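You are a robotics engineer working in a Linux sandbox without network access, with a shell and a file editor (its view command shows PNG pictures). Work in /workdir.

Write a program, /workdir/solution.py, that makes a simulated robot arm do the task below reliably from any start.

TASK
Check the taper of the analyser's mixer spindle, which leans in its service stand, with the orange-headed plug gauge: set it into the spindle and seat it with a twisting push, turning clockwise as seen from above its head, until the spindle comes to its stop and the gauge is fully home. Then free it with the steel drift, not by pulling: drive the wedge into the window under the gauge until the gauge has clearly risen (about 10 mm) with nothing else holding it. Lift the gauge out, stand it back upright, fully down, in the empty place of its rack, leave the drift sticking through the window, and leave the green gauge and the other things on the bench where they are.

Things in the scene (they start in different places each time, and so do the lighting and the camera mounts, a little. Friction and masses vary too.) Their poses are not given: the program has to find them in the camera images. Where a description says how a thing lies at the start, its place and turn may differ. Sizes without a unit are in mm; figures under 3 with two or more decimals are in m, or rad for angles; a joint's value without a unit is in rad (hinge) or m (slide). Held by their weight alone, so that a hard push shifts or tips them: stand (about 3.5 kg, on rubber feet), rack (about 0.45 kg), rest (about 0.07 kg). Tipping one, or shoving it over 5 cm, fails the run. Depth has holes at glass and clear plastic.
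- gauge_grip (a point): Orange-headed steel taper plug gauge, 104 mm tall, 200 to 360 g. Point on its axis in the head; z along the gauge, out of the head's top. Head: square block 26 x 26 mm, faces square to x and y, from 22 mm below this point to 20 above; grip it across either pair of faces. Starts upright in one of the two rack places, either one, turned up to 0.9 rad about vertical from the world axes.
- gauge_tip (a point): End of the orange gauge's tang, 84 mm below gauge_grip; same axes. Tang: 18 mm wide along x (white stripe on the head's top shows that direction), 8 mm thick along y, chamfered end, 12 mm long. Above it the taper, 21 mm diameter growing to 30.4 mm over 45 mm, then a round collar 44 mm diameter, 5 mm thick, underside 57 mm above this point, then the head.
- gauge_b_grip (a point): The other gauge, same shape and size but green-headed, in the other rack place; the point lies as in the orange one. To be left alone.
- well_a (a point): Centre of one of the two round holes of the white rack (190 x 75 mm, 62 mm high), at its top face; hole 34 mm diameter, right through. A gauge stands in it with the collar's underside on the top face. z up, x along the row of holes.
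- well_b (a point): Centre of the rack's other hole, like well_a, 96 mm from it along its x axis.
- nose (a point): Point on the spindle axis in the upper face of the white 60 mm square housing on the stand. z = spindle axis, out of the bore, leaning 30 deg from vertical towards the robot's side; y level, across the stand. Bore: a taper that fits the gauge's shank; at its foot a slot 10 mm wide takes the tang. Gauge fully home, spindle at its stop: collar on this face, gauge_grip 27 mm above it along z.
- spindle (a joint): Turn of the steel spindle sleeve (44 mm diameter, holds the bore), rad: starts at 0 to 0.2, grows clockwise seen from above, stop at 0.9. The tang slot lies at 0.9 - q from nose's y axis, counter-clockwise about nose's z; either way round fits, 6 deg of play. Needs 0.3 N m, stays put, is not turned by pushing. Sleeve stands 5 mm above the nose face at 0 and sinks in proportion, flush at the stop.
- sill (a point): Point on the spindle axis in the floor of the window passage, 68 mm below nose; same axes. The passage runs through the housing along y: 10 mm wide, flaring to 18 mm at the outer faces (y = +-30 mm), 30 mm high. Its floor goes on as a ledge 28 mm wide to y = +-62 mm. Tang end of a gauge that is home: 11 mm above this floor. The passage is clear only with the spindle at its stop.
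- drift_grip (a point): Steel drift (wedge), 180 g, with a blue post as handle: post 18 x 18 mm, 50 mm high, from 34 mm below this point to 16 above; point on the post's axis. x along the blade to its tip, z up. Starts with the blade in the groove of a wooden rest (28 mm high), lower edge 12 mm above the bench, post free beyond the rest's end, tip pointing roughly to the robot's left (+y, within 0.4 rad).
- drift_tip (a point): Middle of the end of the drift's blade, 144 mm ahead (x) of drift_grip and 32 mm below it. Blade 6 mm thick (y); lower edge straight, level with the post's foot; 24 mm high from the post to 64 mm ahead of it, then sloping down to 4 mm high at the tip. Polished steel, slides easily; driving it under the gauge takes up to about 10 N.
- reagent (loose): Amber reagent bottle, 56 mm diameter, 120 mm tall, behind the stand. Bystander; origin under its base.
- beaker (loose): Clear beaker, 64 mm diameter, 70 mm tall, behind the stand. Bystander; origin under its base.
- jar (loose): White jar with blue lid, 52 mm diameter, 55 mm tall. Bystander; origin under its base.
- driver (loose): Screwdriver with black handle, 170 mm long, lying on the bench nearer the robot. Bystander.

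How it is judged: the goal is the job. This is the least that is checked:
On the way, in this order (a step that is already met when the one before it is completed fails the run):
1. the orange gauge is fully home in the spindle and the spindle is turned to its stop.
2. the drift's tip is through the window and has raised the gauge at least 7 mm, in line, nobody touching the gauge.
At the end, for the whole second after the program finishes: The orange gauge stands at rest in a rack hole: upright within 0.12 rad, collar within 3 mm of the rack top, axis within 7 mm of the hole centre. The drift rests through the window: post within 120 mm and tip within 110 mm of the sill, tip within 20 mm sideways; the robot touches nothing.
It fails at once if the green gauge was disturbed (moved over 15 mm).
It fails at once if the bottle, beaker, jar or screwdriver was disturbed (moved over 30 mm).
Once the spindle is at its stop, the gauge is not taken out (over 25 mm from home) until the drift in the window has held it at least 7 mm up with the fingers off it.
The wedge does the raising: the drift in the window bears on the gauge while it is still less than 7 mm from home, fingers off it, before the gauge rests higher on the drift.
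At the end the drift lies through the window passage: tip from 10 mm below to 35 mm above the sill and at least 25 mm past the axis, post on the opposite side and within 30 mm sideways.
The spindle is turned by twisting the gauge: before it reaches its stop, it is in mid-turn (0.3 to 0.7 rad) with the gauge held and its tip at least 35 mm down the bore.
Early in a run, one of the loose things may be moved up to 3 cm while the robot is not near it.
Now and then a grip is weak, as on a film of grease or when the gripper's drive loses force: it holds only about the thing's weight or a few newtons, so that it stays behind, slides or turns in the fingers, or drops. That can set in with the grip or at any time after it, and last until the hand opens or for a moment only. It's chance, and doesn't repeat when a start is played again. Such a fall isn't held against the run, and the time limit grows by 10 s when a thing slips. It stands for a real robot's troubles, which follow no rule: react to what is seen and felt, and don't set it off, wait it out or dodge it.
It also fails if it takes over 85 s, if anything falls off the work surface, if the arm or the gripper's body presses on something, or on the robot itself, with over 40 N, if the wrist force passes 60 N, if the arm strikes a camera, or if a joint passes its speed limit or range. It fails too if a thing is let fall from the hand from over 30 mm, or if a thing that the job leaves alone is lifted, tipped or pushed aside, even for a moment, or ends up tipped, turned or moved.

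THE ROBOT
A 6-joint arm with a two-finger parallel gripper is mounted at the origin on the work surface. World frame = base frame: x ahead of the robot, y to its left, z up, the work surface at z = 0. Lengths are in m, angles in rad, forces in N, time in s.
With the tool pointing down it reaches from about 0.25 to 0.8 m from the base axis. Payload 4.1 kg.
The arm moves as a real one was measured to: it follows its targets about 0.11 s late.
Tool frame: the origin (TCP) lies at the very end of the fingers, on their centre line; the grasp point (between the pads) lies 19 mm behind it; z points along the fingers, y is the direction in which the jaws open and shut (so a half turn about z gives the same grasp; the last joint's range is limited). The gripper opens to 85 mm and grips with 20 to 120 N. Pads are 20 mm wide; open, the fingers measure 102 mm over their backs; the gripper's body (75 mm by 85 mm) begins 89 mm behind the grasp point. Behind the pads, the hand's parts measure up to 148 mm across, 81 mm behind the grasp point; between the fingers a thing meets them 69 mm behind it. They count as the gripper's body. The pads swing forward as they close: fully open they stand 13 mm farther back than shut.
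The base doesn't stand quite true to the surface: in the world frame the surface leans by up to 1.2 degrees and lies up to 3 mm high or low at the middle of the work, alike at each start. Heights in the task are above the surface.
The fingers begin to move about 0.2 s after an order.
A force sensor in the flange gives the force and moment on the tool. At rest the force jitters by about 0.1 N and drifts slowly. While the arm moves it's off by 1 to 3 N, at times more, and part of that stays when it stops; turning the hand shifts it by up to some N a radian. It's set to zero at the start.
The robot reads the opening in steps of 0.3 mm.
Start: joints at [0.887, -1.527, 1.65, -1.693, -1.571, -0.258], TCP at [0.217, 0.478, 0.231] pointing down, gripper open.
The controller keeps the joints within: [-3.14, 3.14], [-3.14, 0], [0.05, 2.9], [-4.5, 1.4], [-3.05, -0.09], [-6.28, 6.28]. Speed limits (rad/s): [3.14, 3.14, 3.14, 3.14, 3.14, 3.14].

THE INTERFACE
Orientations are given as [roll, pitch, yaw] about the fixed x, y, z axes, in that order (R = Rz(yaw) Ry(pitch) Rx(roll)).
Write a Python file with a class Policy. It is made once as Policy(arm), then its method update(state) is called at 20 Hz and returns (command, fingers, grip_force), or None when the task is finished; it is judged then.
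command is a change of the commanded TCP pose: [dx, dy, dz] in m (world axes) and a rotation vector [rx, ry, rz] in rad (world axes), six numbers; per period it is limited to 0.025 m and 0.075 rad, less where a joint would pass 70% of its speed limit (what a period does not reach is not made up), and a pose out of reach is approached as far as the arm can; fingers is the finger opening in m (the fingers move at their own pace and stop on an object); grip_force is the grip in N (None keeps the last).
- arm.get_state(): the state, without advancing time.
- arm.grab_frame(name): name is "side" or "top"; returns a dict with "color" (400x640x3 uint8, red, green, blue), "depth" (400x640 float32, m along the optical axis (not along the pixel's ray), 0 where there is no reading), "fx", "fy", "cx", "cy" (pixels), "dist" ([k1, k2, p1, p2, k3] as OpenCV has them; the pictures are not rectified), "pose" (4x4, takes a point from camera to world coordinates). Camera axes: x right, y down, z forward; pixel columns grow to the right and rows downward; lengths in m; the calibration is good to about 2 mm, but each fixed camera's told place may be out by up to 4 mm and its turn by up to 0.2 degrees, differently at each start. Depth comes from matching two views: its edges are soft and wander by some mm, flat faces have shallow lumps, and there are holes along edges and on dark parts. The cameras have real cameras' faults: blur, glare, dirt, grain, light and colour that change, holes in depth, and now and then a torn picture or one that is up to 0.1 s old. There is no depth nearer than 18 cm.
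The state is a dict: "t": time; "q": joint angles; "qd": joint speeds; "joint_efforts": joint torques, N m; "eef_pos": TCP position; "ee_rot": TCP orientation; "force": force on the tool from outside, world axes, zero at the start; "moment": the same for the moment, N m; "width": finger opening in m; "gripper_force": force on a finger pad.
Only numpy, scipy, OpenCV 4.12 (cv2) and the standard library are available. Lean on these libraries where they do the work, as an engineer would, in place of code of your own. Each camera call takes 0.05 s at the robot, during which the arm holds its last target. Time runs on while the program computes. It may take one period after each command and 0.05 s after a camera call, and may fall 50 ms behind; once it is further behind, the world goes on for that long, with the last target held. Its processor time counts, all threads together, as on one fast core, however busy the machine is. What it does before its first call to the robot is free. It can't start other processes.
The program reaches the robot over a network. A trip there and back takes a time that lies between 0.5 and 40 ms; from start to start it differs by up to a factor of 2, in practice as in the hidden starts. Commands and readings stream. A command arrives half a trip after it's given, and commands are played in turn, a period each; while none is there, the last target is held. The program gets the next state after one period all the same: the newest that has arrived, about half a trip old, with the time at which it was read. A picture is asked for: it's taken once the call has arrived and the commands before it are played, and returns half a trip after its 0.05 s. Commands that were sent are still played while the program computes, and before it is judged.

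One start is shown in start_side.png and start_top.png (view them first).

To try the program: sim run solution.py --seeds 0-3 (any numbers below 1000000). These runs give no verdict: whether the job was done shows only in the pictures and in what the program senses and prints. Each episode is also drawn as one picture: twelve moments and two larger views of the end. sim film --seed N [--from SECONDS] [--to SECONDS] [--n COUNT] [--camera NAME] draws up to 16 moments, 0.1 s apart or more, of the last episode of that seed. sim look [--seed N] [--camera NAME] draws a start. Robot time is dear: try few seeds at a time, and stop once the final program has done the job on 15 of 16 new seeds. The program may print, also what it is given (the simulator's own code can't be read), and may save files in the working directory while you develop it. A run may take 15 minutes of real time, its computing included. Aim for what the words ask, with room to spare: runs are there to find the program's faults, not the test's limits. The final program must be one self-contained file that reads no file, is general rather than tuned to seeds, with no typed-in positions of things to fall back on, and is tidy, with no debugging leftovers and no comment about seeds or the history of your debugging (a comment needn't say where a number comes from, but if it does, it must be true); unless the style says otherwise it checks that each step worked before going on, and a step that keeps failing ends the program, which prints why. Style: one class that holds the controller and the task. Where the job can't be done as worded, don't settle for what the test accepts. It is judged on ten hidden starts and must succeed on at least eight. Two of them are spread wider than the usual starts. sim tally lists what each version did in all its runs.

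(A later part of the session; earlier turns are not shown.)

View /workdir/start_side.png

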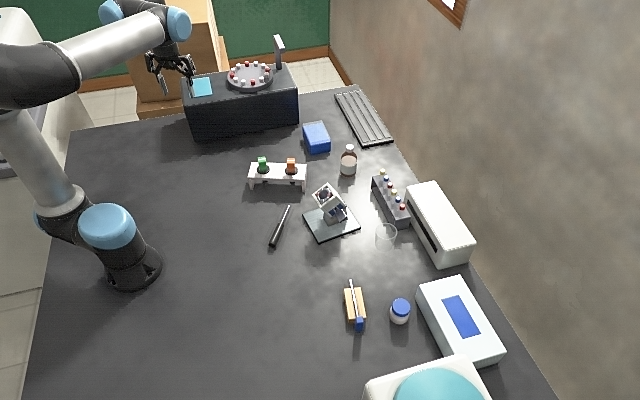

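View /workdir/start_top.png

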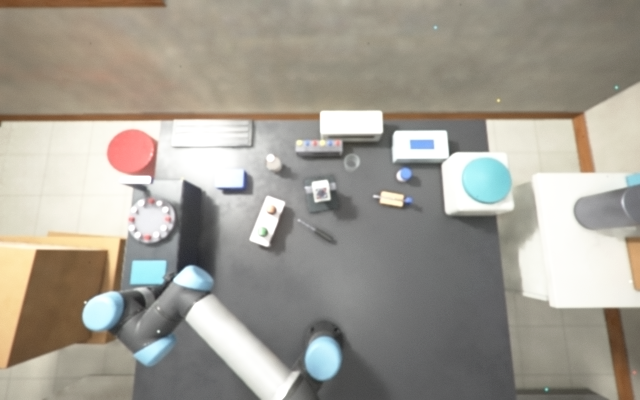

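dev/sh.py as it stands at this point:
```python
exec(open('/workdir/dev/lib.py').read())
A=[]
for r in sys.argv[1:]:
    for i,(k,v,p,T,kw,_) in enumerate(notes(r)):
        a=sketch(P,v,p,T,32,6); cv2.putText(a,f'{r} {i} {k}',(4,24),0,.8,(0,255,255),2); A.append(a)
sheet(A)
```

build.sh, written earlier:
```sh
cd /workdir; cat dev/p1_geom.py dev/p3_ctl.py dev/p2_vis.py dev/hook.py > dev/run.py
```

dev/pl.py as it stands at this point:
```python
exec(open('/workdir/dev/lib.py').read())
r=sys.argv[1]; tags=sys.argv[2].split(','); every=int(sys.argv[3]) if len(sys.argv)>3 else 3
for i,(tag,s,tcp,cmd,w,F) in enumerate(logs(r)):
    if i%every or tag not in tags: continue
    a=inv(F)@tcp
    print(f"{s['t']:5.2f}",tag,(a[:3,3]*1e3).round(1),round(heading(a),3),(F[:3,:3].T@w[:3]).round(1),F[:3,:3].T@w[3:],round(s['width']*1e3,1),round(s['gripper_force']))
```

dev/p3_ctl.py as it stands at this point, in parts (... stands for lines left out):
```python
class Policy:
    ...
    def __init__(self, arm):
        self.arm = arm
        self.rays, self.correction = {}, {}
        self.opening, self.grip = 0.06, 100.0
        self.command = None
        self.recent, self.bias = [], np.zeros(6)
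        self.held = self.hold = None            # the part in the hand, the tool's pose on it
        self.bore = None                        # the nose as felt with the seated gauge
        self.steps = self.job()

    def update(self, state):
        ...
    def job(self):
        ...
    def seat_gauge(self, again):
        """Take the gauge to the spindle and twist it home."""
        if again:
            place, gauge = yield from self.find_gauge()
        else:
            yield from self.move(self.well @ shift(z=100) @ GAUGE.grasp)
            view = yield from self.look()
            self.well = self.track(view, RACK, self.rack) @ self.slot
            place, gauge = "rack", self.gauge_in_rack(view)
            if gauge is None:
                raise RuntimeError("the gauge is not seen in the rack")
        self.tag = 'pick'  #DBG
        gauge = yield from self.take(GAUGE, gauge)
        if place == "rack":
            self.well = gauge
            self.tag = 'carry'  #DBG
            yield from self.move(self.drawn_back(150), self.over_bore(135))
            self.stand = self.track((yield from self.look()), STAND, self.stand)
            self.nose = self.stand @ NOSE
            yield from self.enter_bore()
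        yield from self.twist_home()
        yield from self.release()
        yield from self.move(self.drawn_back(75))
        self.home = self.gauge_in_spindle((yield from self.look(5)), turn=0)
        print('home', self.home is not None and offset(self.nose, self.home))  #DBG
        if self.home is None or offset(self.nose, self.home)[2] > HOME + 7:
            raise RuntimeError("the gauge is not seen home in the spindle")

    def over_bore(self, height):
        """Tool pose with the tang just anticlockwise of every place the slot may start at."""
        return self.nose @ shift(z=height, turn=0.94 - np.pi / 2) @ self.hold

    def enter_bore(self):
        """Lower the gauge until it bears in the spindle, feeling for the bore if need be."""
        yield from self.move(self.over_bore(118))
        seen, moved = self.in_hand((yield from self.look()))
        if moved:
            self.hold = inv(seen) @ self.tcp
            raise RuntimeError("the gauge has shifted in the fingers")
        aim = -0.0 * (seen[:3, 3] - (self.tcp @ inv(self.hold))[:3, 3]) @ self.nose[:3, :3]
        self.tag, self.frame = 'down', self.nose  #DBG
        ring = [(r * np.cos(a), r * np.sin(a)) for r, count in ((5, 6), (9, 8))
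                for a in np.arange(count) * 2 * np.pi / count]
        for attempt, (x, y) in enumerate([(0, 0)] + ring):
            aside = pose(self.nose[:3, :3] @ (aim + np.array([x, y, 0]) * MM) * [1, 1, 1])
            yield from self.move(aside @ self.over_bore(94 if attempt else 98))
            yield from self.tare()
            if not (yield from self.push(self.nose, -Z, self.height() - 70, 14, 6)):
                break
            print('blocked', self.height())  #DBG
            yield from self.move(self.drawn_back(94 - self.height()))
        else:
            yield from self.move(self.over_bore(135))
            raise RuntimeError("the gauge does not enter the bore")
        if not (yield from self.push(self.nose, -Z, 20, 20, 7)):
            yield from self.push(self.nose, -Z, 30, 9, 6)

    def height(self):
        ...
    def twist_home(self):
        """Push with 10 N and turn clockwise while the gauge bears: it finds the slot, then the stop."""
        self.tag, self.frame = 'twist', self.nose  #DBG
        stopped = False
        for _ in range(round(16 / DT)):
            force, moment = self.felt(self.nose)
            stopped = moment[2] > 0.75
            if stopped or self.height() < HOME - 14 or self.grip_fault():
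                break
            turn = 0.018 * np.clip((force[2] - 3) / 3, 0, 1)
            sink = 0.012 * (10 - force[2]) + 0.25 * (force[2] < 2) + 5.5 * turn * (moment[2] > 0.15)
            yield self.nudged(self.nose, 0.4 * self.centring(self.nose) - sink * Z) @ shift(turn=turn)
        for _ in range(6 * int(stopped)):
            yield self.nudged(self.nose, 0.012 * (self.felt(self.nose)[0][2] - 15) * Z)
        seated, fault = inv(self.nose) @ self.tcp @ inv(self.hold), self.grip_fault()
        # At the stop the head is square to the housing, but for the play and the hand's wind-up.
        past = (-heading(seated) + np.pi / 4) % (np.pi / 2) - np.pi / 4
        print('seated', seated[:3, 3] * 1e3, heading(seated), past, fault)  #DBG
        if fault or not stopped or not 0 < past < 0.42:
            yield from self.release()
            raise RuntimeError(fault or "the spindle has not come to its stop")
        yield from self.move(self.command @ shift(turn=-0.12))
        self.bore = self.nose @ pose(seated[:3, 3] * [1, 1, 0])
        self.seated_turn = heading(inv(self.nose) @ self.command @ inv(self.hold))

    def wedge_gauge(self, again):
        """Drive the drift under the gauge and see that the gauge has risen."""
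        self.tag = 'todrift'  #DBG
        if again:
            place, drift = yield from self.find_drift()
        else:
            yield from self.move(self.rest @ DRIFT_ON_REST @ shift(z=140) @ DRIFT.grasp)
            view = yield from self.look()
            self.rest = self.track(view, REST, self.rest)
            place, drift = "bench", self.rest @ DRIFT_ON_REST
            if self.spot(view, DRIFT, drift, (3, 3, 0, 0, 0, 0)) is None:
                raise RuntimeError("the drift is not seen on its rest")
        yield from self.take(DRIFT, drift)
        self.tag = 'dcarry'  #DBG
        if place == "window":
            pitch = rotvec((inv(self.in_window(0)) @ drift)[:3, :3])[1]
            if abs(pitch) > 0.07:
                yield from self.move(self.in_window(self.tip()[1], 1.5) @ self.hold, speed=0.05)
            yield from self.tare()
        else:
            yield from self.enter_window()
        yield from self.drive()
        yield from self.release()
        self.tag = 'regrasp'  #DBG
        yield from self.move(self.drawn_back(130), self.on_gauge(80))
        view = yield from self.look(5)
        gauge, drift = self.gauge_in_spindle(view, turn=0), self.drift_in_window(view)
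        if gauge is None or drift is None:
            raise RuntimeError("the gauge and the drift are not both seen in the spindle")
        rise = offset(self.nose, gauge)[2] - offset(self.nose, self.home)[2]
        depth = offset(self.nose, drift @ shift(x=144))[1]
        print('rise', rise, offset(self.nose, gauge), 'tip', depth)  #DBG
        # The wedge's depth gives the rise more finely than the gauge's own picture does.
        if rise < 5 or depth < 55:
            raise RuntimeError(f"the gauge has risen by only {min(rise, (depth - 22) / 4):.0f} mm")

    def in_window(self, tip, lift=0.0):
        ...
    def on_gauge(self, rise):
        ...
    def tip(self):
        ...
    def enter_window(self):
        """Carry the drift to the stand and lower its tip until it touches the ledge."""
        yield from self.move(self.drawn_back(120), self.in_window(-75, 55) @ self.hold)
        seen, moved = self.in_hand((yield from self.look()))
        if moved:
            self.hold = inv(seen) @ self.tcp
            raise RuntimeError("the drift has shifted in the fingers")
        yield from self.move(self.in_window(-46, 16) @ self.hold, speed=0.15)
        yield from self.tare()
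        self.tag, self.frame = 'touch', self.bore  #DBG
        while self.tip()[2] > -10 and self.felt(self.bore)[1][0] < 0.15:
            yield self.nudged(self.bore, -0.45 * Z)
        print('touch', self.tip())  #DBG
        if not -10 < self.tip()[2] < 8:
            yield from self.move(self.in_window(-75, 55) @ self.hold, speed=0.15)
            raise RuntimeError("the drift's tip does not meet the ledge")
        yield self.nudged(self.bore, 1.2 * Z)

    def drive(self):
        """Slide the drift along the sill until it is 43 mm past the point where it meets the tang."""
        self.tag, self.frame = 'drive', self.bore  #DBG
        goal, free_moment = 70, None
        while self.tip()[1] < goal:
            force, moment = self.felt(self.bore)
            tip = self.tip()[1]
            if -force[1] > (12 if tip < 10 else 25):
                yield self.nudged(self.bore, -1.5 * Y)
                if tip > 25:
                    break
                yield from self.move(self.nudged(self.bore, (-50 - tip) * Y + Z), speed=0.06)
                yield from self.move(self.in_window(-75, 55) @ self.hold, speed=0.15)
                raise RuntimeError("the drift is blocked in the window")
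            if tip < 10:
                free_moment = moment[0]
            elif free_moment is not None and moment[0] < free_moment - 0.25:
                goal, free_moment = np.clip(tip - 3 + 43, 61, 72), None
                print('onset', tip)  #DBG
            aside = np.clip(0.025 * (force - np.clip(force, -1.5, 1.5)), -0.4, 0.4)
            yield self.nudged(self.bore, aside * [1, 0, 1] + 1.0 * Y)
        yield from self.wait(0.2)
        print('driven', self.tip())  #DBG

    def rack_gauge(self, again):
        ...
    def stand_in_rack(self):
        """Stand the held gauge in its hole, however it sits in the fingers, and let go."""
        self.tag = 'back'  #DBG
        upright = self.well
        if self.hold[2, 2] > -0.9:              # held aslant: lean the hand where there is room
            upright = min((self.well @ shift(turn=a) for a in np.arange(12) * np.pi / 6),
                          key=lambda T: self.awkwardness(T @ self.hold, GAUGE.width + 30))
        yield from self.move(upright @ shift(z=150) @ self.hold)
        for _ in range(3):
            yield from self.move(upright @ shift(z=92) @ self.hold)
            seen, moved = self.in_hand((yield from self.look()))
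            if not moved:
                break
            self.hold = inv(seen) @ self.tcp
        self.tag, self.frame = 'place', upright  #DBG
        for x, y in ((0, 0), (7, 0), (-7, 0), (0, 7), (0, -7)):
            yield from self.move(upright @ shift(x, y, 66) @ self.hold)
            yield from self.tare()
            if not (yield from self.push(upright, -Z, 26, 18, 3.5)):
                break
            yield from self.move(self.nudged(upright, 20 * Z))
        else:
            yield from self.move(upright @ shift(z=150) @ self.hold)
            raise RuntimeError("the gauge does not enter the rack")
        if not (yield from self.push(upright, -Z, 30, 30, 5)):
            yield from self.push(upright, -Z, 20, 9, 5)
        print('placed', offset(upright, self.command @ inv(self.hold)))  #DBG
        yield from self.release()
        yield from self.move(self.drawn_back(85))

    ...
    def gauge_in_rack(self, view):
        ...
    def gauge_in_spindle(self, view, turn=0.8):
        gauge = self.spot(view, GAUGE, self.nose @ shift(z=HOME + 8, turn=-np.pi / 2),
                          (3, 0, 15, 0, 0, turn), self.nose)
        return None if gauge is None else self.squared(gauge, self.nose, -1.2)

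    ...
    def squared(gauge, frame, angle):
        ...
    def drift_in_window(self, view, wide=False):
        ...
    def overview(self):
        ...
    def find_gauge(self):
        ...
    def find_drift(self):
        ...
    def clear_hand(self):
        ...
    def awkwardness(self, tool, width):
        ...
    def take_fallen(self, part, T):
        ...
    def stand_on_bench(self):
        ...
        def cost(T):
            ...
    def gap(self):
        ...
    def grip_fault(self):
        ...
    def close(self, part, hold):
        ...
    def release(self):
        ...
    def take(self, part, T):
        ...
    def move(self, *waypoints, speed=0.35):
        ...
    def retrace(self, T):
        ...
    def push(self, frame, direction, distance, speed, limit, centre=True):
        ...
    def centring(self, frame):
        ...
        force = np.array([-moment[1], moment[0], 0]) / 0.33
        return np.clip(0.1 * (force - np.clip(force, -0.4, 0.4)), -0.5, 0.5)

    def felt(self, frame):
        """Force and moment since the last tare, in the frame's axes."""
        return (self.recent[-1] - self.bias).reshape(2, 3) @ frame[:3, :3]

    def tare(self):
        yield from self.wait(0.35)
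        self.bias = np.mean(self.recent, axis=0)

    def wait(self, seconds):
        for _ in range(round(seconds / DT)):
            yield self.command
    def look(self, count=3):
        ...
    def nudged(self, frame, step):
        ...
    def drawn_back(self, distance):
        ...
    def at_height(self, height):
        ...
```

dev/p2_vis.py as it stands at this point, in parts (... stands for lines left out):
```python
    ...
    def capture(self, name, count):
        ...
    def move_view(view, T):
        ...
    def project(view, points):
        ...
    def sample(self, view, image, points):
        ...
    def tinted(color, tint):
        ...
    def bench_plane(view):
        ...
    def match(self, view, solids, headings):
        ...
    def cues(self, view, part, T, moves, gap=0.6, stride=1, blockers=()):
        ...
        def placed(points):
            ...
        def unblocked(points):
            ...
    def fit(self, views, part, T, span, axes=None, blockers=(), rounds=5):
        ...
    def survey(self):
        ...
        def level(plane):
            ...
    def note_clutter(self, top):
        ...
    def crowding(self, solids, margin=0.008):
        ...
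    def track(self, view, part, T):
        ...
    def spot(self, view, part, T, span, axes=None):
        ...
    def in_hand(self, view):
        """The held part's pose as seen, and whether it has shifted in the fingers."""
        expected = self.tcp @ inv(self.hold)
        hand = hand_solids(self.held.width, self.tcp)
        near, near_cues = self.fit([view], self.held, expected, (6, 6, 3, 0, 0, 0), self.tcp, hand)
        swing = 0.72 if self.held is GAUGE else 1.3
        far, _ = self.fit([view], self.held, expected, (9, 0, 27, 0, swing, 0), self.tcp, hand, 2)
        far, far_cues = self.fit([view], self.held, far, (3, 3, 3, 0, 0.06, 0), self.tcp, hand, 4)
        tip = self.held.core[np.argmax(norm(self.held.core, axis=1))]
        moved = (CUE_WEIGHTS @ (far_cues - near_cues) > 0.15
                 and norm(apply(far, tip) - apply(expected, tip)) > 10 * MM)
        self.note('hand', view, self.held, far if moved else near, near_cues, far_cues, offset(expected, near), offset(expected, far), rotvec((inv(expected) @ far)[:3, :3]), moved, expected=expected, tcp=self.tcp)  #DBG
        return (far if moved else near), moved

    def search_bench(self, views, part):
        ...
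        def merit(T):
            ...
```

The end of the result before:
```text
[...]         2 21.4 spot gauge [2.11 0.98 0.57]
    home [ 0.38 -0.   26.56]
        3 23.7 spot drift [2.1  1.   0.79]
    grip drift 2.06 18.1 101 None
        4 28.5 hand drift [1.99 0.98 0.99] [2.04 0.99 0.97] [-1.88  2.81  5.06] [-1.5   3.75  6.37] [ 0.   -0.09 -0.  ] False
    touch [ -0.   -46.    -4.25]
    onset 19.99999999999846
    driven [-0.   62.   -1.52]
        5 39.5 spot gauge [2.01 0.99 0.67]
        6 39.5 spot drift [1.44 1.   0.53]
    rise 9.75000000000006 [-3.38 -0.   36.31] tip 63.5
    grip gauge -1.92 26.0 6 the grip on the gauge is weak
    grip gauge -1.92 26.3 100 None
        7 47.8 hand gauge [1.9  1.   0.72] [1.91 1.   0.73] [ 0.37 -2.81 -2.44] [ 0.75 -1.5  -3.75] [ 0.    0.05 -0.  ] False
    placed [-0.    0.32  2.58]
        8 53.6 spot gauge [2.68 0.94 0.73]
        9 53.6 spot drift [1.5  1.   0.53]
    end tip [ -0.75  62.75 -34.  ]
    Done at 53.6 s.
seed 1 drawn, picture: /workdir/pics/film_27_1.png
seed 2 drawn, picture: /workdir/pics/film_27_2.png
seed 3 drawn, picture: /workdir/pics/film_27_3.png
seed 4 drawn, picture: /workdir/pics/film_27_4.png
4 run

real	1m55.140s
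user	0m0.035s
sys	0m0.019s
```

```bash
cd /workdir; python3 dev/sh.py r143322 r219647 r819826; python3 dev/pl.py r143322 down,twist 5; python3 dev/pl.py r862244 down,twist 6;  python3 dev/pl.py r862244 regrasp,pull 1 | tail -75 | head -60 | cut -d' ' -f1,2 --complement | awk '{print $(NF-1),$NF}' | tr '\n' ';'
```

View /workdir/pics/a.png

```text
10.60 down [ -0.2  -0.  101.5] -0.631 [-4.5  2.  -3.9] [ 0.03  1.34 -0.03] 21.8 99
10.85 down [-0.6  0.1 84.7] -0.631 [-4.7  2.7 -4.5] [ 0.02  1.32 -0.03] 21.8 99
11.10 down [-0.4  0.1 83.7] -0.631 [0.1 0.  0. ] [-0.   -0.01  0.01] 21.8 99
11.35 down [-0.4  0.  81.8] -0.631 [-0.  -0.2 -0.2] [-0.01  0.02 -0.  ] 21.8 99
11.60 down [-0.4  0.1 78.3] -0.631 [-0.3  0.   0.3] [-0.01  0.01  0.01] 21.8 99
11.85 down [-0.4  0.1 74.8] -0.631 [-0.5 -1.   1.1] [-0.02  0.01 -0.  ] 21.8 99
12.10 down [-0.4  0.1 71.3] -0.631 [-0.2 -0.6  0.3] [-0.   -0.   -0.01] 21.8 99
12.35 down [-0.4  0.1 67.8] -0.631 [-0.2 -0.8  0.7] [-0.01  0.01 -0.01] 21.8 99
12.60 down [-0.4  0.  64.3] -0.631 [-0.1  0.3  1.4] [-0.    0.01  0.  ] 21.8 99
12.85 down [-0.4  0.1 60.8] -0.631 [0.2 0.2 0.5] [-0.01  0.02  0.  ] 21.8 99
13.10 down [-0.4  0.1 57.3] -0.631 [-0.3 -0.2  0.6] [-0.    0.01  0.01] 21.8 99
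13.35 down [-0.4  0.  54. ] -0.631 [ 0.4 -0.2  0.7] [-0.01 -0.    0.01] 21.8 99
13.60 down [-0.4  0.1 49. ] -0.631 [-0.2 -0.5  0.4] [ 0.  0. -0.] 21.8 99
13.85 down [-0.4  0.1 44. ] -0.631 [-0.5  0.5 -0.2] [-0.01 -0.01  0.01] 21.8 99
14.10 down [-0.4  0.1 39. ] -0.631 [-0.5  0.2  0.8] [-0.    0.02 -0.  ] 21.8 99
14.35 down [-0.4 -0.  35. ] -0.631 [-0.4 -0.9  1. ] [-0.2  -0.03 -0.01] 21.8 99
14.60 down [-0.4 -0.2 32.8] -0.631 [-0.2 -0.6  0.3] [-0.31 -0.02  0.02] 21.8 99
14.85 down [-0.4 -0.4 30.5] -0.631 [-0.  -0.4  0.9] [-0.28 -0.06  0.01] 21.8 99
15.10 down [-0.3 -0.7 28.3] -0.631 [-0.2 -2.   1.4] [-0.3  -0.1  -0.02] 21.8 99
15.35 down [-0.4 -1.  26. ] -0.631 [-0.7 -1.8  2. ] [-0.5   0.2  -0.02] 21.8 99
15.60 down [-0.4 -1.4 23.8] -0.631 [-0.9 -1.2  2.1] [-0.17  0.03 -0.09] 21.8 99
15.85 down [-0.3 -1.5 21.6] -0.631 [-1.1 -0.5  4.1] [-0.24  0.09 -0.15] 21.8 99
16.10 down [-0.2 -1.7 19.5] -0.631 [-0.8 -1.3  6.3] [-0.22  0.09 -0.2 ] 21.8 99
16.35 twist [-0.2 -1.8 18.9] -0.655 [-0.1 -1.2  2.9] [-0.24 -0.2  -0.13] 21.8 99
16.60 twist [-0.1 -1.8 18.6] -0.67 [ 0.1 -0.4  3.4] [-0.16 -0.23 -0.1 ] 21.8 99
16.85 twist [-0.1 -1.8 18.2] -0.684 [ 0.2 -0.2  2.7] [-0.18 -0.27 -0.06] 21.8 99
17.10 twist [-0.  -1.8 17.7] -0.688 [ 0.1 -0.4  2.5] [-0.21 -0.25 -0.07] 21.8 99
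17.35 twist [ 0.  -1.9 17.3] -0.688 [-0.1 -0.3  2. ] [-0.2  -0.2  -0.05] 21.8 99
17.60 twist [ 0.2 -2.  16.8] -0.694 [-1.8  0.1 10.3] [-0.03  0.55 -0.02] 21.8 100
17.85 twist [ 0.2 -2.  16.8] -0.774 [-0.5  0.1  9. ] [-0.14  0.19  0.02] 21.8 100
18.10 twist [ 0.2 -2.  16.8] -0.863 [-0.5 -0.1  9.1] [-0.15  0.12  0.  ] 21.8 100
18.35 twist [ 0.3 -2.  16.8] -0.953 [-0.6  1.2 10.1] [-0.05  0.05 -0.01] 21.8 100
18.60 twist [ 0.3 -2.  16.8] -1.043 [-0.8  1.1  7.5] [-0.14 -0.07  0.23] 21.8 100
18.85 twist [ 0.3 -1.9 16.3] -1.133 [0.1 1.9 8.7] [ 0.02 -0.08  0.22] 21.8 99
19.10 twist [ 0.4 -1.9 15.7] -1.223 [-0.8  3.   9.7] [0.12 0.01 0.2 ] 21.8 100
19.35 twist [ 0.4 -1.9 15.2] -1.313 [0.  3.3 8.9] [ 0.12 -0.11  0.21] 21.8 100
19.60 twist [ 0.5 -1.9 14.7] -1.403 [ 0.1  3.6 10.2] [ 0.13 -0.19  0.18] 21.8 100
19.85 twist [ 0.5 -1.9 14.2] -1.493 [0.3 3.4 8.8] [ 0.12 -0.29  0.2 ] 21.8 100
20.10 twist [ 0.6 -1.9 13.7] -1.583 [-0.3  4.8  9.5] [ 0.12 -0.18  0.16] 21.8 100
20.35 twist [ 0.7 -1.9 13.2] -1.673 [0.5 4.9 9.4] [ 0.09 -0.28  0.16] 21.8 100
20.60 twist [ 0.8 -1.9 12.7] -1.763 [ 0.4  4.5 10.9] [ 0.06 -0.19  0.17] 21.8 100
20.85 twist [ 0.9 -2.1 12.6] -1.852 [-1.9  4.7 16.8] [0.03 0.58 0.65] 21.8 101
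21.10 twist [ 0.9 -2.1 12.6] -1.924 [ 0.   3.9 16. ] [-0.17  0.24  0.92] 21.8 101
21.35 twist [ 0.9 -2.1 12.6] -1.92 [-0.   4.4 15.3] [-0.1   0.12  0.7 ] 21.8 101
21.60 twist [ 0.8 -2.1 12.6] -1.815 [ 0.2  4.4 16. ] [-0.04  0.19  0.23] 21.8 100
21.85 twist [ 0.1 -1.9 12. ] -1.81 [2.2 4.9 3. ] [ 0.03 -0.43 -0.1 ] 49.1 0
22.10 twist [ 0.  -1.9 12.5] -1.81 [2.3 5.1 2.3] [ 0.03 -0.43 -0.07] 59.9 0
22.35 twist [ 0.  -1.9 42.3] -1.81 [1.9 4.1 2.9] [ 0.02 -0.43 -0.07] 59.9 0
22.60 twist [ 0.6 -2.  82.6] -1.81 [1.8 5.5 3.7] [ 0.05 -0.44 -0.09] 59.9 0
 9.65 down [ -0.1   0.1 101.1] -0.631 [-0.1  0.9 -1.8] [0.07 1.15 0.05] 21.6 99
 9.95 down [-0.5 -0.  84.1] -0.631 [-1.3  0.6 -3. ] [0.08 1.2  0.04] 21.6 99
10.25 down [-0.3  0.  83.5] -0.631 [-0.  -0.   0.1] [-0.02  0.01  0.01] 21.6 99
10.55 down [-0.3  0.  79.6] -0.631 [0.2 0.  0.4] [-0.01  0.   -0.02] 21.6 99
10.85 down [-0.3  0.  75.4] -0.631 [-0.2  0.1  0.2] [-0.01  0.01  0.  ] 21.6 99
11.15 down [-0.3 -0.  71.2] -0.631 [ 0.2 -0.1  0.3] [ 0.01 -0.02 -0.  ] 21.6 99
11.45 down [-0.3  0.  67. ] -0.631 [0.3 0.5 0.2] [ 0. -0. -0.] 21.6 99
11.75 down [-0.3  0.  62.8] -0.631 [ 0.7 -0.1 -0.4] [ 0.   -0.03  0.01] 21.6 99
12.05 down [-0.3  0.1 58.7] -0.631 [0.6 0.3 0.1] [ 0.23 -0.03  0.01] 21.6 99
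12.35 down [-0.3  0.4 54.8] -0.631 [0.8 1.3 1. ] [ 0.4  -0.04 -0.  ] 21.6 99
12.65 down [-0.3  1.  48.9] -0.631 [0.9 1.9 0.7] [ 0.5  -0.03  0.  ] 21.6 99
12.95 down [-0.3  1.6 42.9] -0.631 [0.1 1.  1. ] [ 0.48 -0.02  0.01] 21.6 99
13.25 down [-0.3  2.3 36.9] -0.631 [0.9 1.6 0.6] [ 0.47 -0.05 -0.  ] 21.6 99
13.55 down [-0.3  2.7 33.6] -0.631 [ 0.1  0.4 -0.1] [ 0.22 -0.02 -0.01] 21.6 99
13.85 down [-0.3  3.  30.9] -0.631 [ 0.5  0.9 -0. ] [ 0.29 -0.03  0.02] 21.6 99
14.15 down [-0.3  3.3 28.2] -0.631 [0.9 0.5 0.4] [ 0.28 -0.09  0.01] 21.6 99
14.45 down [ 0.1  3.6 25.7] -0.631 [1.9 1.2 1.4] [ 0.52 -0.57 -0.01] 21.6 99
14.75 down [ 0.7  4.1 22.9] -0.631 [ 0.8 -0.1  1.7] [ 0.12 -0.16 -0.07] 21.6 99
15.05 down [ 0.8  4.2 20.3] -0.631 [-0.3 -1.   3.7] [ 0.07  0.26 -0.12] 21.6 99
15.35 down [ 0.6  4.4 17.7] -0.631 [-0.8  0.1  6.1] [ 0.27  0.37 -0.2 ] 21.6 99
15.65 twist [ 0.5  4.5 17.2] -0.661 [0.8 0.9 3.7] [ 0.33 -0.07 -0.12] 21.6 99
15.95 twist [ 0.4  4.6 16.6] -0.679 [0.7 0.5 2. ] [ 0.3  -0.16 -0.08] 21.6 99
16.25 twist [ 0.6  4.7 16.1] -0.693 [-2.5  0.3  8.9] [0.21 0.51 0.01] 21.6 100
16.55 twist [ 0.6  5.  16.1] -0.794 [0.  1.8 8.2] [0.46 0.14 0.04] 21.6 100
16.85 twist [ 0.7  5.2 16.1] -0.902 [0.9 1.3 9.3] [ 0.35 -0.04  0.03] 21.6 100
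17.15 twist [ 0.9  5.2 16.1] -1.01 [2.2 0.5 8.8] [ 0.14 -0.37  0.21] 21.6 100
17.45 twist [ 1.1  5.3 15.6] -1.117 [2.8 1.4 8.8] [ 0.23 -0.34  0.23] 21.6 100
17.75 twist [ 1.3  5.3 15. ] -1.225 [3.3 0.8 9.4] [ 0.2  -0.36  0.24] 21.6 100
18.05 twist [ 1.5  5.4 14.4] -1.333 [ 3.5  0.3 10.6] [ 0.2  -0.42  0.25] 21.6 100
18.35 twist [ 1.7  5.5 13.8] -1.441 [4.2 0.  8.9] [ 0.16 -0.46  0.23] 21.6 100
18.65 twist [ 1.9  5.5 13.2] -1.549 [ 3.5  0.3 10.2] [ 0.16 -0.46  0.24] 21.6 100
18.95 twist [ 2.2  5.5 12.6] -1.657 [ 4.5 -0.   9.6] [ 0.1  -0.51  0.25] 21.6 100
19.25 twist [ 2.5  5.5 12. ] -1.765 [ 4.   0.2 10.3] [ 0.04 -0.44  0.24] 21.6 100
19.55 twist [ 2.8  5.5 11.8] -1.873 [ 3.   0.4 16.2] [0.02 0.07 0.78] 21.6 101
19.85 twist [ 2.9  5.6 11.8] -1.91 [ 3.5 -0.3 15.4] [ 0.03 -0.11  0.92] 21.6 101
20.15 twist [ 2.7  5.5 11.7] -1.801 [ 1.5  0.6 17.2] [0.07 0.43 0.22] 21.6 101
20.45 twist [ 2.   5.3 11. ] -1.792 [ 5.3 -0.4  1.9] [-0.02 -0.46 -0.01] 50.1 0
20.75 twist [ 1.7  5.2 14. ] -1.792 [ 4.4 -1.1  0.1] [-0.05 -0.45  0.02] 59.9 0
21.05 twist [ 2.2  5.3 62.2] -1.792 [ 4.3 -1.2  1.6] [-0.05 -0.46 -0.01] 59.9 0
21.35 twist [ 2.2  5.3 85.9] -1.792 [ 4.5 -0.9  1.3] [-0.03 -0.45  0.01] 59.9 0
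59.9 0;59.9 0;59.9 0;59.9 0;59.9 0;59.9 0;59.9 0;59.9 0;59.9 0;59.9 0;59.9 0;59.9 0;54.0 0;46.5 0;39.1 0;31.6 0;24.4 33;21.3 100;21.3 100;21.3 100;21.3 100;24.7 30;25.7 6;25.7 6;25.7 5;25.7 5;25.7 5;25.7 5;31.6 0;39.3 0;46.8 0;54.2 0;59.6 0;59.9 0;59.9 0;59.9 0;59.9 0;59.9 0;59.9 0;54.0 0;46.5 0;39.1 0;31.6 0;24.4 33;21.6 100;21.6 100;21.6 100;21.6 100;21.6 100;21.6 100;21.6 100;21.6 100;21.6 99;21.6 99;21.6 99;21.6 99;21.6 99;21.6 99;21.6 99;21.6 99;
```

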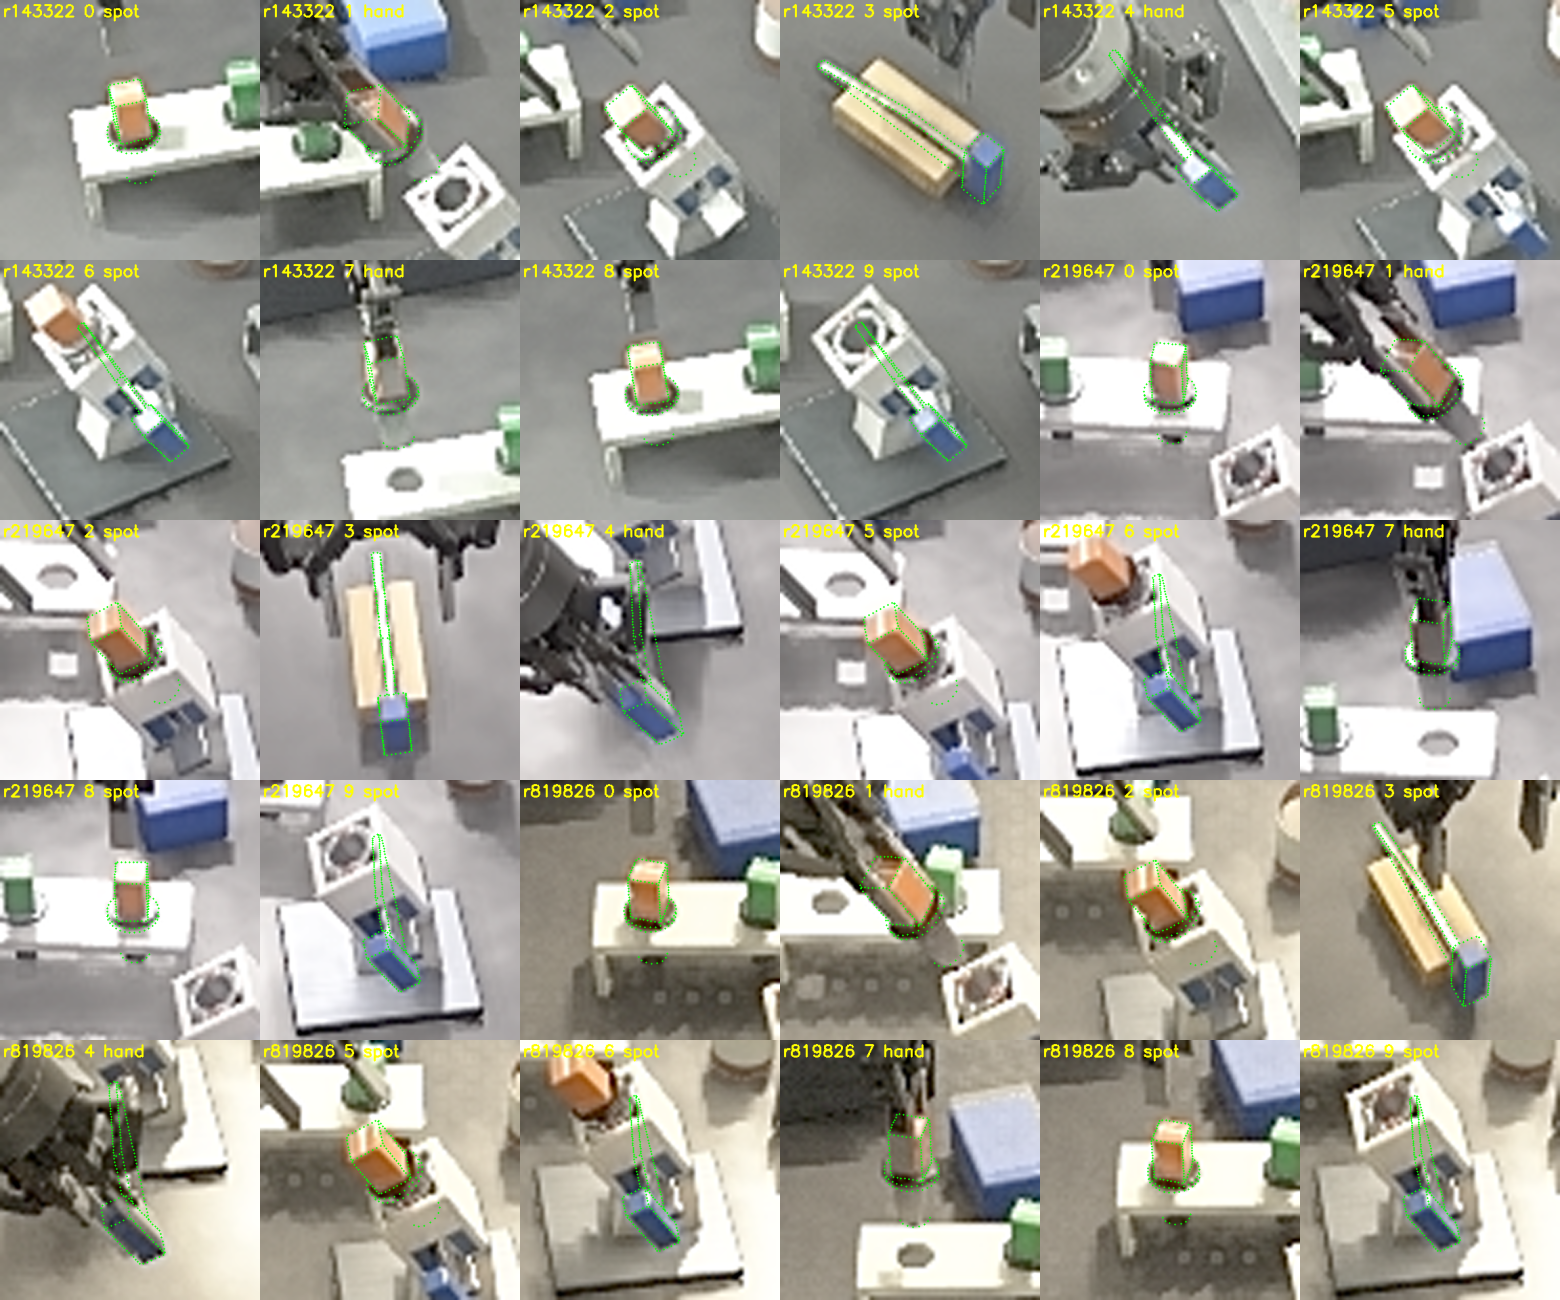

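```bash
cd /workdir; cat > dev/ed.py <<'E'
def ed(fn,*pairs):
    s=open('/workdir/dev/'+fn).read()
    for a,b in pairs:
        assert s.count(a)==1,(s.count(a),a)
        s=s.replace(a,b)
    open('/workdir/dev/'+fn,'w').write(s)
E
cd dev; python3 - <<'E'
from ed import ed
ed('p3_ctl.py',
('''"""Tool pose with the tang just anticlockwise of every place the slot may start at."""''','''"""Tool pose with the tang within the play of every angle the slot may start at."""'''),
("turn=0.94 - np.pi / 2","turn=0.85 - np.pi / 2"),
("aim = -0.0 * (seen[:3, 3] - (self.tcp @ inv(self.hold))[:3, 3]) @ self.nose[:3, :3]",
 "# What is left between the seen and the expected gauge is mostly the camera's error.\n        aim = 0.8 * (offset(self.nose, self.tcp @ inv(self.hold)) - offset(self.nose, seen))"),
("aside = pose(self.nose[:3, :3] @ (aim + np.array([x, y, 0]) * MM) * [1, 1, 1])","aside = self.nose @ shift(aim[0] + x, aim[1] + y) @ inv(self.nose)"),
("not 0 < past < 0.42","not 0.08 < past < 0.55"),
("            view = yield from self.look()\n            self.well = self.track","            view = yield from self.look(5)\n            self.well = self.track"),
('''        gauge = self.spot(view, GAUGE, self.nose @ shift(z=HOME + 8, turn=-np.pi / 2),
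                          (3, 0, 15, 0, 0, turn), self.nose)''','''        gauge = self.spot(view, GAUGE, self.nose @ shift(z=HOME + 8, turn=self.seated_turn),
                          (3, 0, 15, 0, 0, turn), self.nose)'''),
("        self.steps = self.job()","        self.seated_turn = -np.pi / 2           # the seated gauge's angle about the spindle\n        self.steps = self.job()"),
('''        yield from self.move(self.drawn_back(120), self.in_window(-75, 55) @ self.hold)
''','''        above = self.in_window(-46, 50) @ self.hold
        yield from self.move(self.drawn_back(120), above)
'''),
('''        yield from self.move(self.in_window(-46, 16) @ self.hold, speed=0.15)
        yield from self.tare()
''','''        yield from self.tare(0.2)
'''),
('''self.felt(self.bore)[1][0] < 0.15:
            yield self.nudged(self.bore, -0.45 * Z)''','''self.felt(self.bore)[1][0] < 0.17:
            yield self.nudged(self.bore, -np.clip(0.15 * self.tip()[2], 0.45, 2.5) * Z)'''),
('''            yield from self.move(self.in_window(-75, 55) @ self.hold, speed=0.15)
            raise RuntimeError("the drift's tip''','''            yield from self.move(self.in_window(-75, 55) @ self.hold, speed=0.15)
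            raise RuntimeError("the drift's tip'''),
('''    def tare(self):
        yield from self.wait(0.35)''','''    def tare(self, seconds=0.35):
        yield from self.wait(seconds)'''),
('''        upright = self.well
        if self.hold[2, 2] > -0.9:              # held aslant: lean the hand where there is room
            upright = min(''','''        # Shown to the camera corner first, then put down at the angle it was picked up at.
        upright, shown = self.well, self.well @ shift(turn=-0.9 - heading(self.well))
        if self.hold[2, 2] > -0.9:              # held aslant: lean the hand where there is room
            upright = shown = min('''),
('''+ 30))
        yield from self.move(upright @ shift(z=150) @ self.hold)
        for _ in range(3):
            yield from self.move(upright @ shift(z=92) @ self.hold)
            seen, moved = self.in_hand((yield from self.look()))
            if not moved:
                break
            self.hold = inv(seen) @ self.tcp
''','''+ 30))
        yield from self.move(shown @ shift(z=150) @ self.hold, shown @ shift(z=95) @ self.hold)
        for _ in range(3):
            seen, moved = self.in_hand((yield from self.look()))
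            if not moved:
                break
            self.hold = inv(seen) @ self.tcp
            yield from self.move(shown @ shift(z=95) @ self.hold)
'''),
("                          key=lambda T: self.awk","                                  key=lambda T: self.awk"),
)
ed('p2_vis.py',("(6, 6, 3, 0, 0, 0), self.tcp, hand)","(9, 9, 3, 0, 0, 0), self.tcp, hand)"))
E
cat > inj.sh <<'E'
#!/bin/sh
# usage: inj.sh name seed tag tick nticks opening
cd /workdir; cp dev/run.py dev/inj_$1.py; cat >> dev/inj_$1.py <<F
def inject(s,r):
    if s.tag=='$3' and s.tt==$4 and not hasattr(s,'left'): s.left=$5; print('INJECT',s.state['t'])
    if getattr(s,'left',0)>0:
        s.left-=1; return r[0],max(r[1],$6),r[2]
    return r
F
sim run dev/inj_$1.py --seeds $2 > data/inj_$1.txt 2>&1
E
sh build.sh; sh inj.sh A 20 carry 30 8 0.034; sh inj.sh B 21 carry 48 3 0.0262; sh inj.sh D 22 dcarry 32 3 0.0182; sh inj.sh E 23 dcarry 25 8 0.03; cat ../data/inj_[ABDE].txt
```

```text
seed 20: stopped at 85.00 s: out of time (85.0 s, 2.07 s of it while the program computed)
  peaks (forces smoothed over 0.04 s; joint_speed as a share of its limit): {'wrist_N': 19.4, 'joint_speed': 0.69}
  printed:
    /workdir/data/r408317
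    half [-0.84  1.5  -0.  ]
        0 3.5 spot gauge [2.74 0.9  0.66]
    grip gauge 0.08 26.3 100 None
    INJECT 8.075
    8.8 s, seat_gauge: the gauge slipped out of the fingers
        1 10.0 spot gauge [1.63 0.   0.09]
        2 10.0 spot gauge [1.68 0.02 0.24]
        3 13.3 spot gauge [1.39 0.   0.11]
        4 13.3 spot gauge [1.64 0.01 0.19]
        5 13.3 search gauge [2.12 0.95 0.85] 1
        6 13.3 search gauge [2.12 0.95 0.85] 1
    fallen [0.47 0.14 0.02] [-0.93  0.31 -0.22] [5, 5, 9, 9, 13, 13]
        7 24.4 hand gauge [1.64 0.   0.  ] [1.87 0.   0.03] [-5.18  1.72 -0.01] [-5.29  0.43  2.28] [0.79 0.05 0.  ] True
        8 26.0 hand gauge [1.69 0.53 0.67] [2.21 0.42 0.96] [ 3.38  6.22 -3.37] [2.01 4.03 0.33] [-0.82 -0.05 -0.  ] True
        9 27.7 hand gauge [1.35 0.   0.  ] [1.7 0.  0. ] [ 8.78  7.   -6.93] [  0.67 -17.29 -12.57] [ 0.59  0.04 -0.  ] True
    40.3 s, seat_gauge: the gauge does not enter the rack
        10 41.2 hand gauge [1.62 0.48 0.29] [2.39 0.52 0.83] [2.01 7.06 0.88] [ 1.37 20.78 -1.87] [-0.57 -0.03  0.  ] True
        11 42.6 hand gauge [1.79 0.   0.  ] [2.23 0.   0.01] [-4.75 -5.29 -1.3 ] [-5.34 -4.81  1.98] [0.82 0.05 0.  ] True
        12 44.2 hand gauge [1.8  0.78 0.71] [2.21 0.81 0.79] [ 5.16  4.73 -5.84] [ 5.47  2.71 -6.33] [-0.71 -0.04  0.  ] True
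    placed [-0.    6.95  1.68]
        13 56.1 spot gauge [2.25 0.89 0.49]
    grip gauge -0.05 26.4 96 None
        14 63.8 hand gauge [2.25 0.93 0.85] [2.25 0.93 0.86] [ 4.12 -3.19 -1.31] [ 4.5  -3.37 -0.75] [-0.    0.02  0.  ] False
    seated [-0.12  6.3  26.11] -1.9713396273246704 0.4005433005297738 None
        15 75.5 spot gauge [2.14 0.9  0.64]
    home [-1.5  -0.   23.94]
        16 78.1 spot drift [1.9  1.   0.72]
    grip drift 1.16 17.5 100 None
        17 83.2 hand drift [1.71 1.   0.99] [1.9  1.   0.85] [-0.38 -0.56  3.19] [ 2.62 -0.38 20.62] [-0.    0.26  0.  ] False
seed 20 drawn, picture: /workdir/pics/film_28_20.png
1 run
seed 21: ran (51.11 s, 1.37 s of it while the program computed)
  peaks (forces smoothed over 0.04 s; joint_speed as a share of its limit): {'wrist_N': 20.29, 'joint_speed': 0.39}
  printed:
    /workdir/data/r463318
    half [3.01 3.27 0.09]
        0 3.5 spot gauge [2.56 0.97 0.67]
    grip gauge -0.23 26.6 96 None
    INJECT 9.2
        1 9.6 hand gauge [1.95 0.99 0.88] [1.96 0.99 0.88] [-1.31  2.81 -0.38] [-0.75  2.25  0.37] [-0.    0.02 -0.  ] False
    seated [-0.37 -0.88 28.15] -1.9072650327706167 0.3364687059757201 None
        2 20.7 spot gauge [2.14 0.99 0.62]
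    home [-0.56  0.   27.5 ]
        3 23.2 spot drift [1.74 0.97 0.7 ]
    grip drift 1.48 18.1 101 None
        4 27.9 hand drift [1.75 1.   0.82] [1.65 0.99 0.98] [-1.5   1.69 -1.31] [-1.12 -0.38  1.5 ] [-0.    0.09  0.  ] False
    touch [  0.   -46.     2.95]
    onset 25.999999999998913
    driven [-0.   67.    4.95]
        5 37.4 spot gauge [1.97 0.99 0.57]
        6 37.4 spot drift [1.34 1.   0.48]
    rise 7.124999999999904 [-0.38  0.   34.62] tip 56.18750000000004
    grip gauge -1.92 27.1 96 None
        7 43.3 hand gauge [1.73 0.98 0.77] [1.67 0.99 0.84] [-1.5   0.94 -1.13] [ 0.75  1.87 -2.25] [-0.    0.07 -0.  ] False
    placed [0.   0.   3.92]
        8 49.6 spot gauge [2.53 0.98 0.63]
        9 49.6 spot drift [1.36 1.   0.5 ]
    end tip [ -7.31  55.63 -34.  ]
    Done at 49.6 s.
seed 21 drawn, picture: /workdir/pics/film_29_21.png
1 run
seed 22: ran (52.13 s, 1.72 s of it while the program computed)
  peaks (forces smoothed over 0.04 s; joint_speed as a share of its limit): {'wrist_N': 30.72, 'joint_speed': 0.39}
  printed:
    /workdir/data/r780204
    half [1.46 0.16 0.02]
        0 2.9 spot gauge [2.77 0.83 0.64]
    grip gauge -0.23 26.2 99 None
        1 9.2 hand gauge [2.37 0.97 0.86] [2.32 0.99 0.84] [-0.75  0.19 -1.12] [ 0.38  0.   -1.13] [0.   0.05 0.  ] False
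    seated [ 0.76  1.86 26.21] -1.9096852547961154 0.33888892800121884 None
        2 20.5 spot gauge [2.22 0.81 0.68]
    home [-0.75 -0.   25.81]
        3 22.3 spot drift [1.9  1.   0.84]
    grip drift 2.05 17.8 100 None
    INJECT 26.7583
        4 27.0 hand drift [1.92 1.   0.98] [1.92 1.   0.98] [-3.    1.13  3.56] [-2.62  1.12  3.  ] [-0.   -0.01 -0.  ] False
    touch [ -0.  -46.   22.5]
    28.4 s, wedge_gauge: the drift's tip does not meet the ledge
        5 34.6 spot drift [1.51 0.7  0.11]
    37.9 s, wedge_gauge: the drift slipped out of the fingers
        6 39.6 spot drift [1.58 0.7  0.12]
    42.2 s, wedge_gauge: the drift slipped out of the fingers
        7 43.9 spot drift [1.35 0.84 0.19]
    46.6 s, wedge_gauge: the drift slipped out of the fingers
        8 48.3 spot drift [1.3  0.74 0.16]
    50.8 s, wedge_gauge: the drift slipped out of the fingers
    Stopped at 50.8 s: wedge_gauge keeps failing: the drift slipped out of the fingers
seed 22 drawn, picture: /workdir/pics/film_30_22.png
1 run
seed 23: ran (44.91 s, 1.6 s of it while the program computed)
  peaks (forces smoothed over 0.04 s; joint_speed as a share of its limit): {'wrist_N': 13.07, 'joint_speed': 0.41}
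  printed:
    /workdir/data/r082347
    half [3.9  0.1  0.05]
        0 3.2 spot gauge [2.62 0.85 0.6 ]
    grip gauge -0.27 26.2 44 the grip on the gauge is weak
    grip gauge -0.27 26.3 99 None
        1 10.6 hand gauge [2.24 1.   0.75] [2.25 1.   0.75] [ 1.12 -4.88 -4.87] [ 0.37 -4.5  -5.62] [-0.   -0.01  0.  ] False
    seated [ 0.47  3.7  33.38] -1.9684500417036572 0.39765371490876067 None
        2 21.7 spot gauge [2.19 0.97 0.6 ]
    home [ 0.75 -0.   25.06]
        3 24.0 spot drift [2.14 0.99 0.8 ]
    grip drift 1.08 18.0 22 the grip on the drift is weak
    grip drift 1.08 17.8 100 None
    INJECT 29.4667
        4 30.0 hand drift [1.01 0.   0.16] [1.94 0.   0.09] [11.25 -2.44  5.06] [ 3.75 -1.5  32.25] [-0.   -1.12 -0.  ] True
    30.0 s, wedge_gauge: the drift has shifted in the fingers
    30.3 s, wedge_gauge: the drift slipped out of the fingers
        5 32.0 spot drift [1.73 0.78 0.14]
    35.0 s, wedge_gauge: the drift slipped out of the fingers
        6 36.7 spot drift [1.63 0.78 0.15]
    39.3 s, wedge_gauge: the drift slipped out of the fingers
        7 41.0 spot drift [1.82 0.64 0.12]
    43.6 s, wedge_gauge: the drift slipped out of the fingers
    Stopped at 43.6 s: wedge_gauge keeps failing: the drift slipped out of the fingers
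seed 23 drawn, picture: /workdir/pics/film_31_23.png
1 run
```

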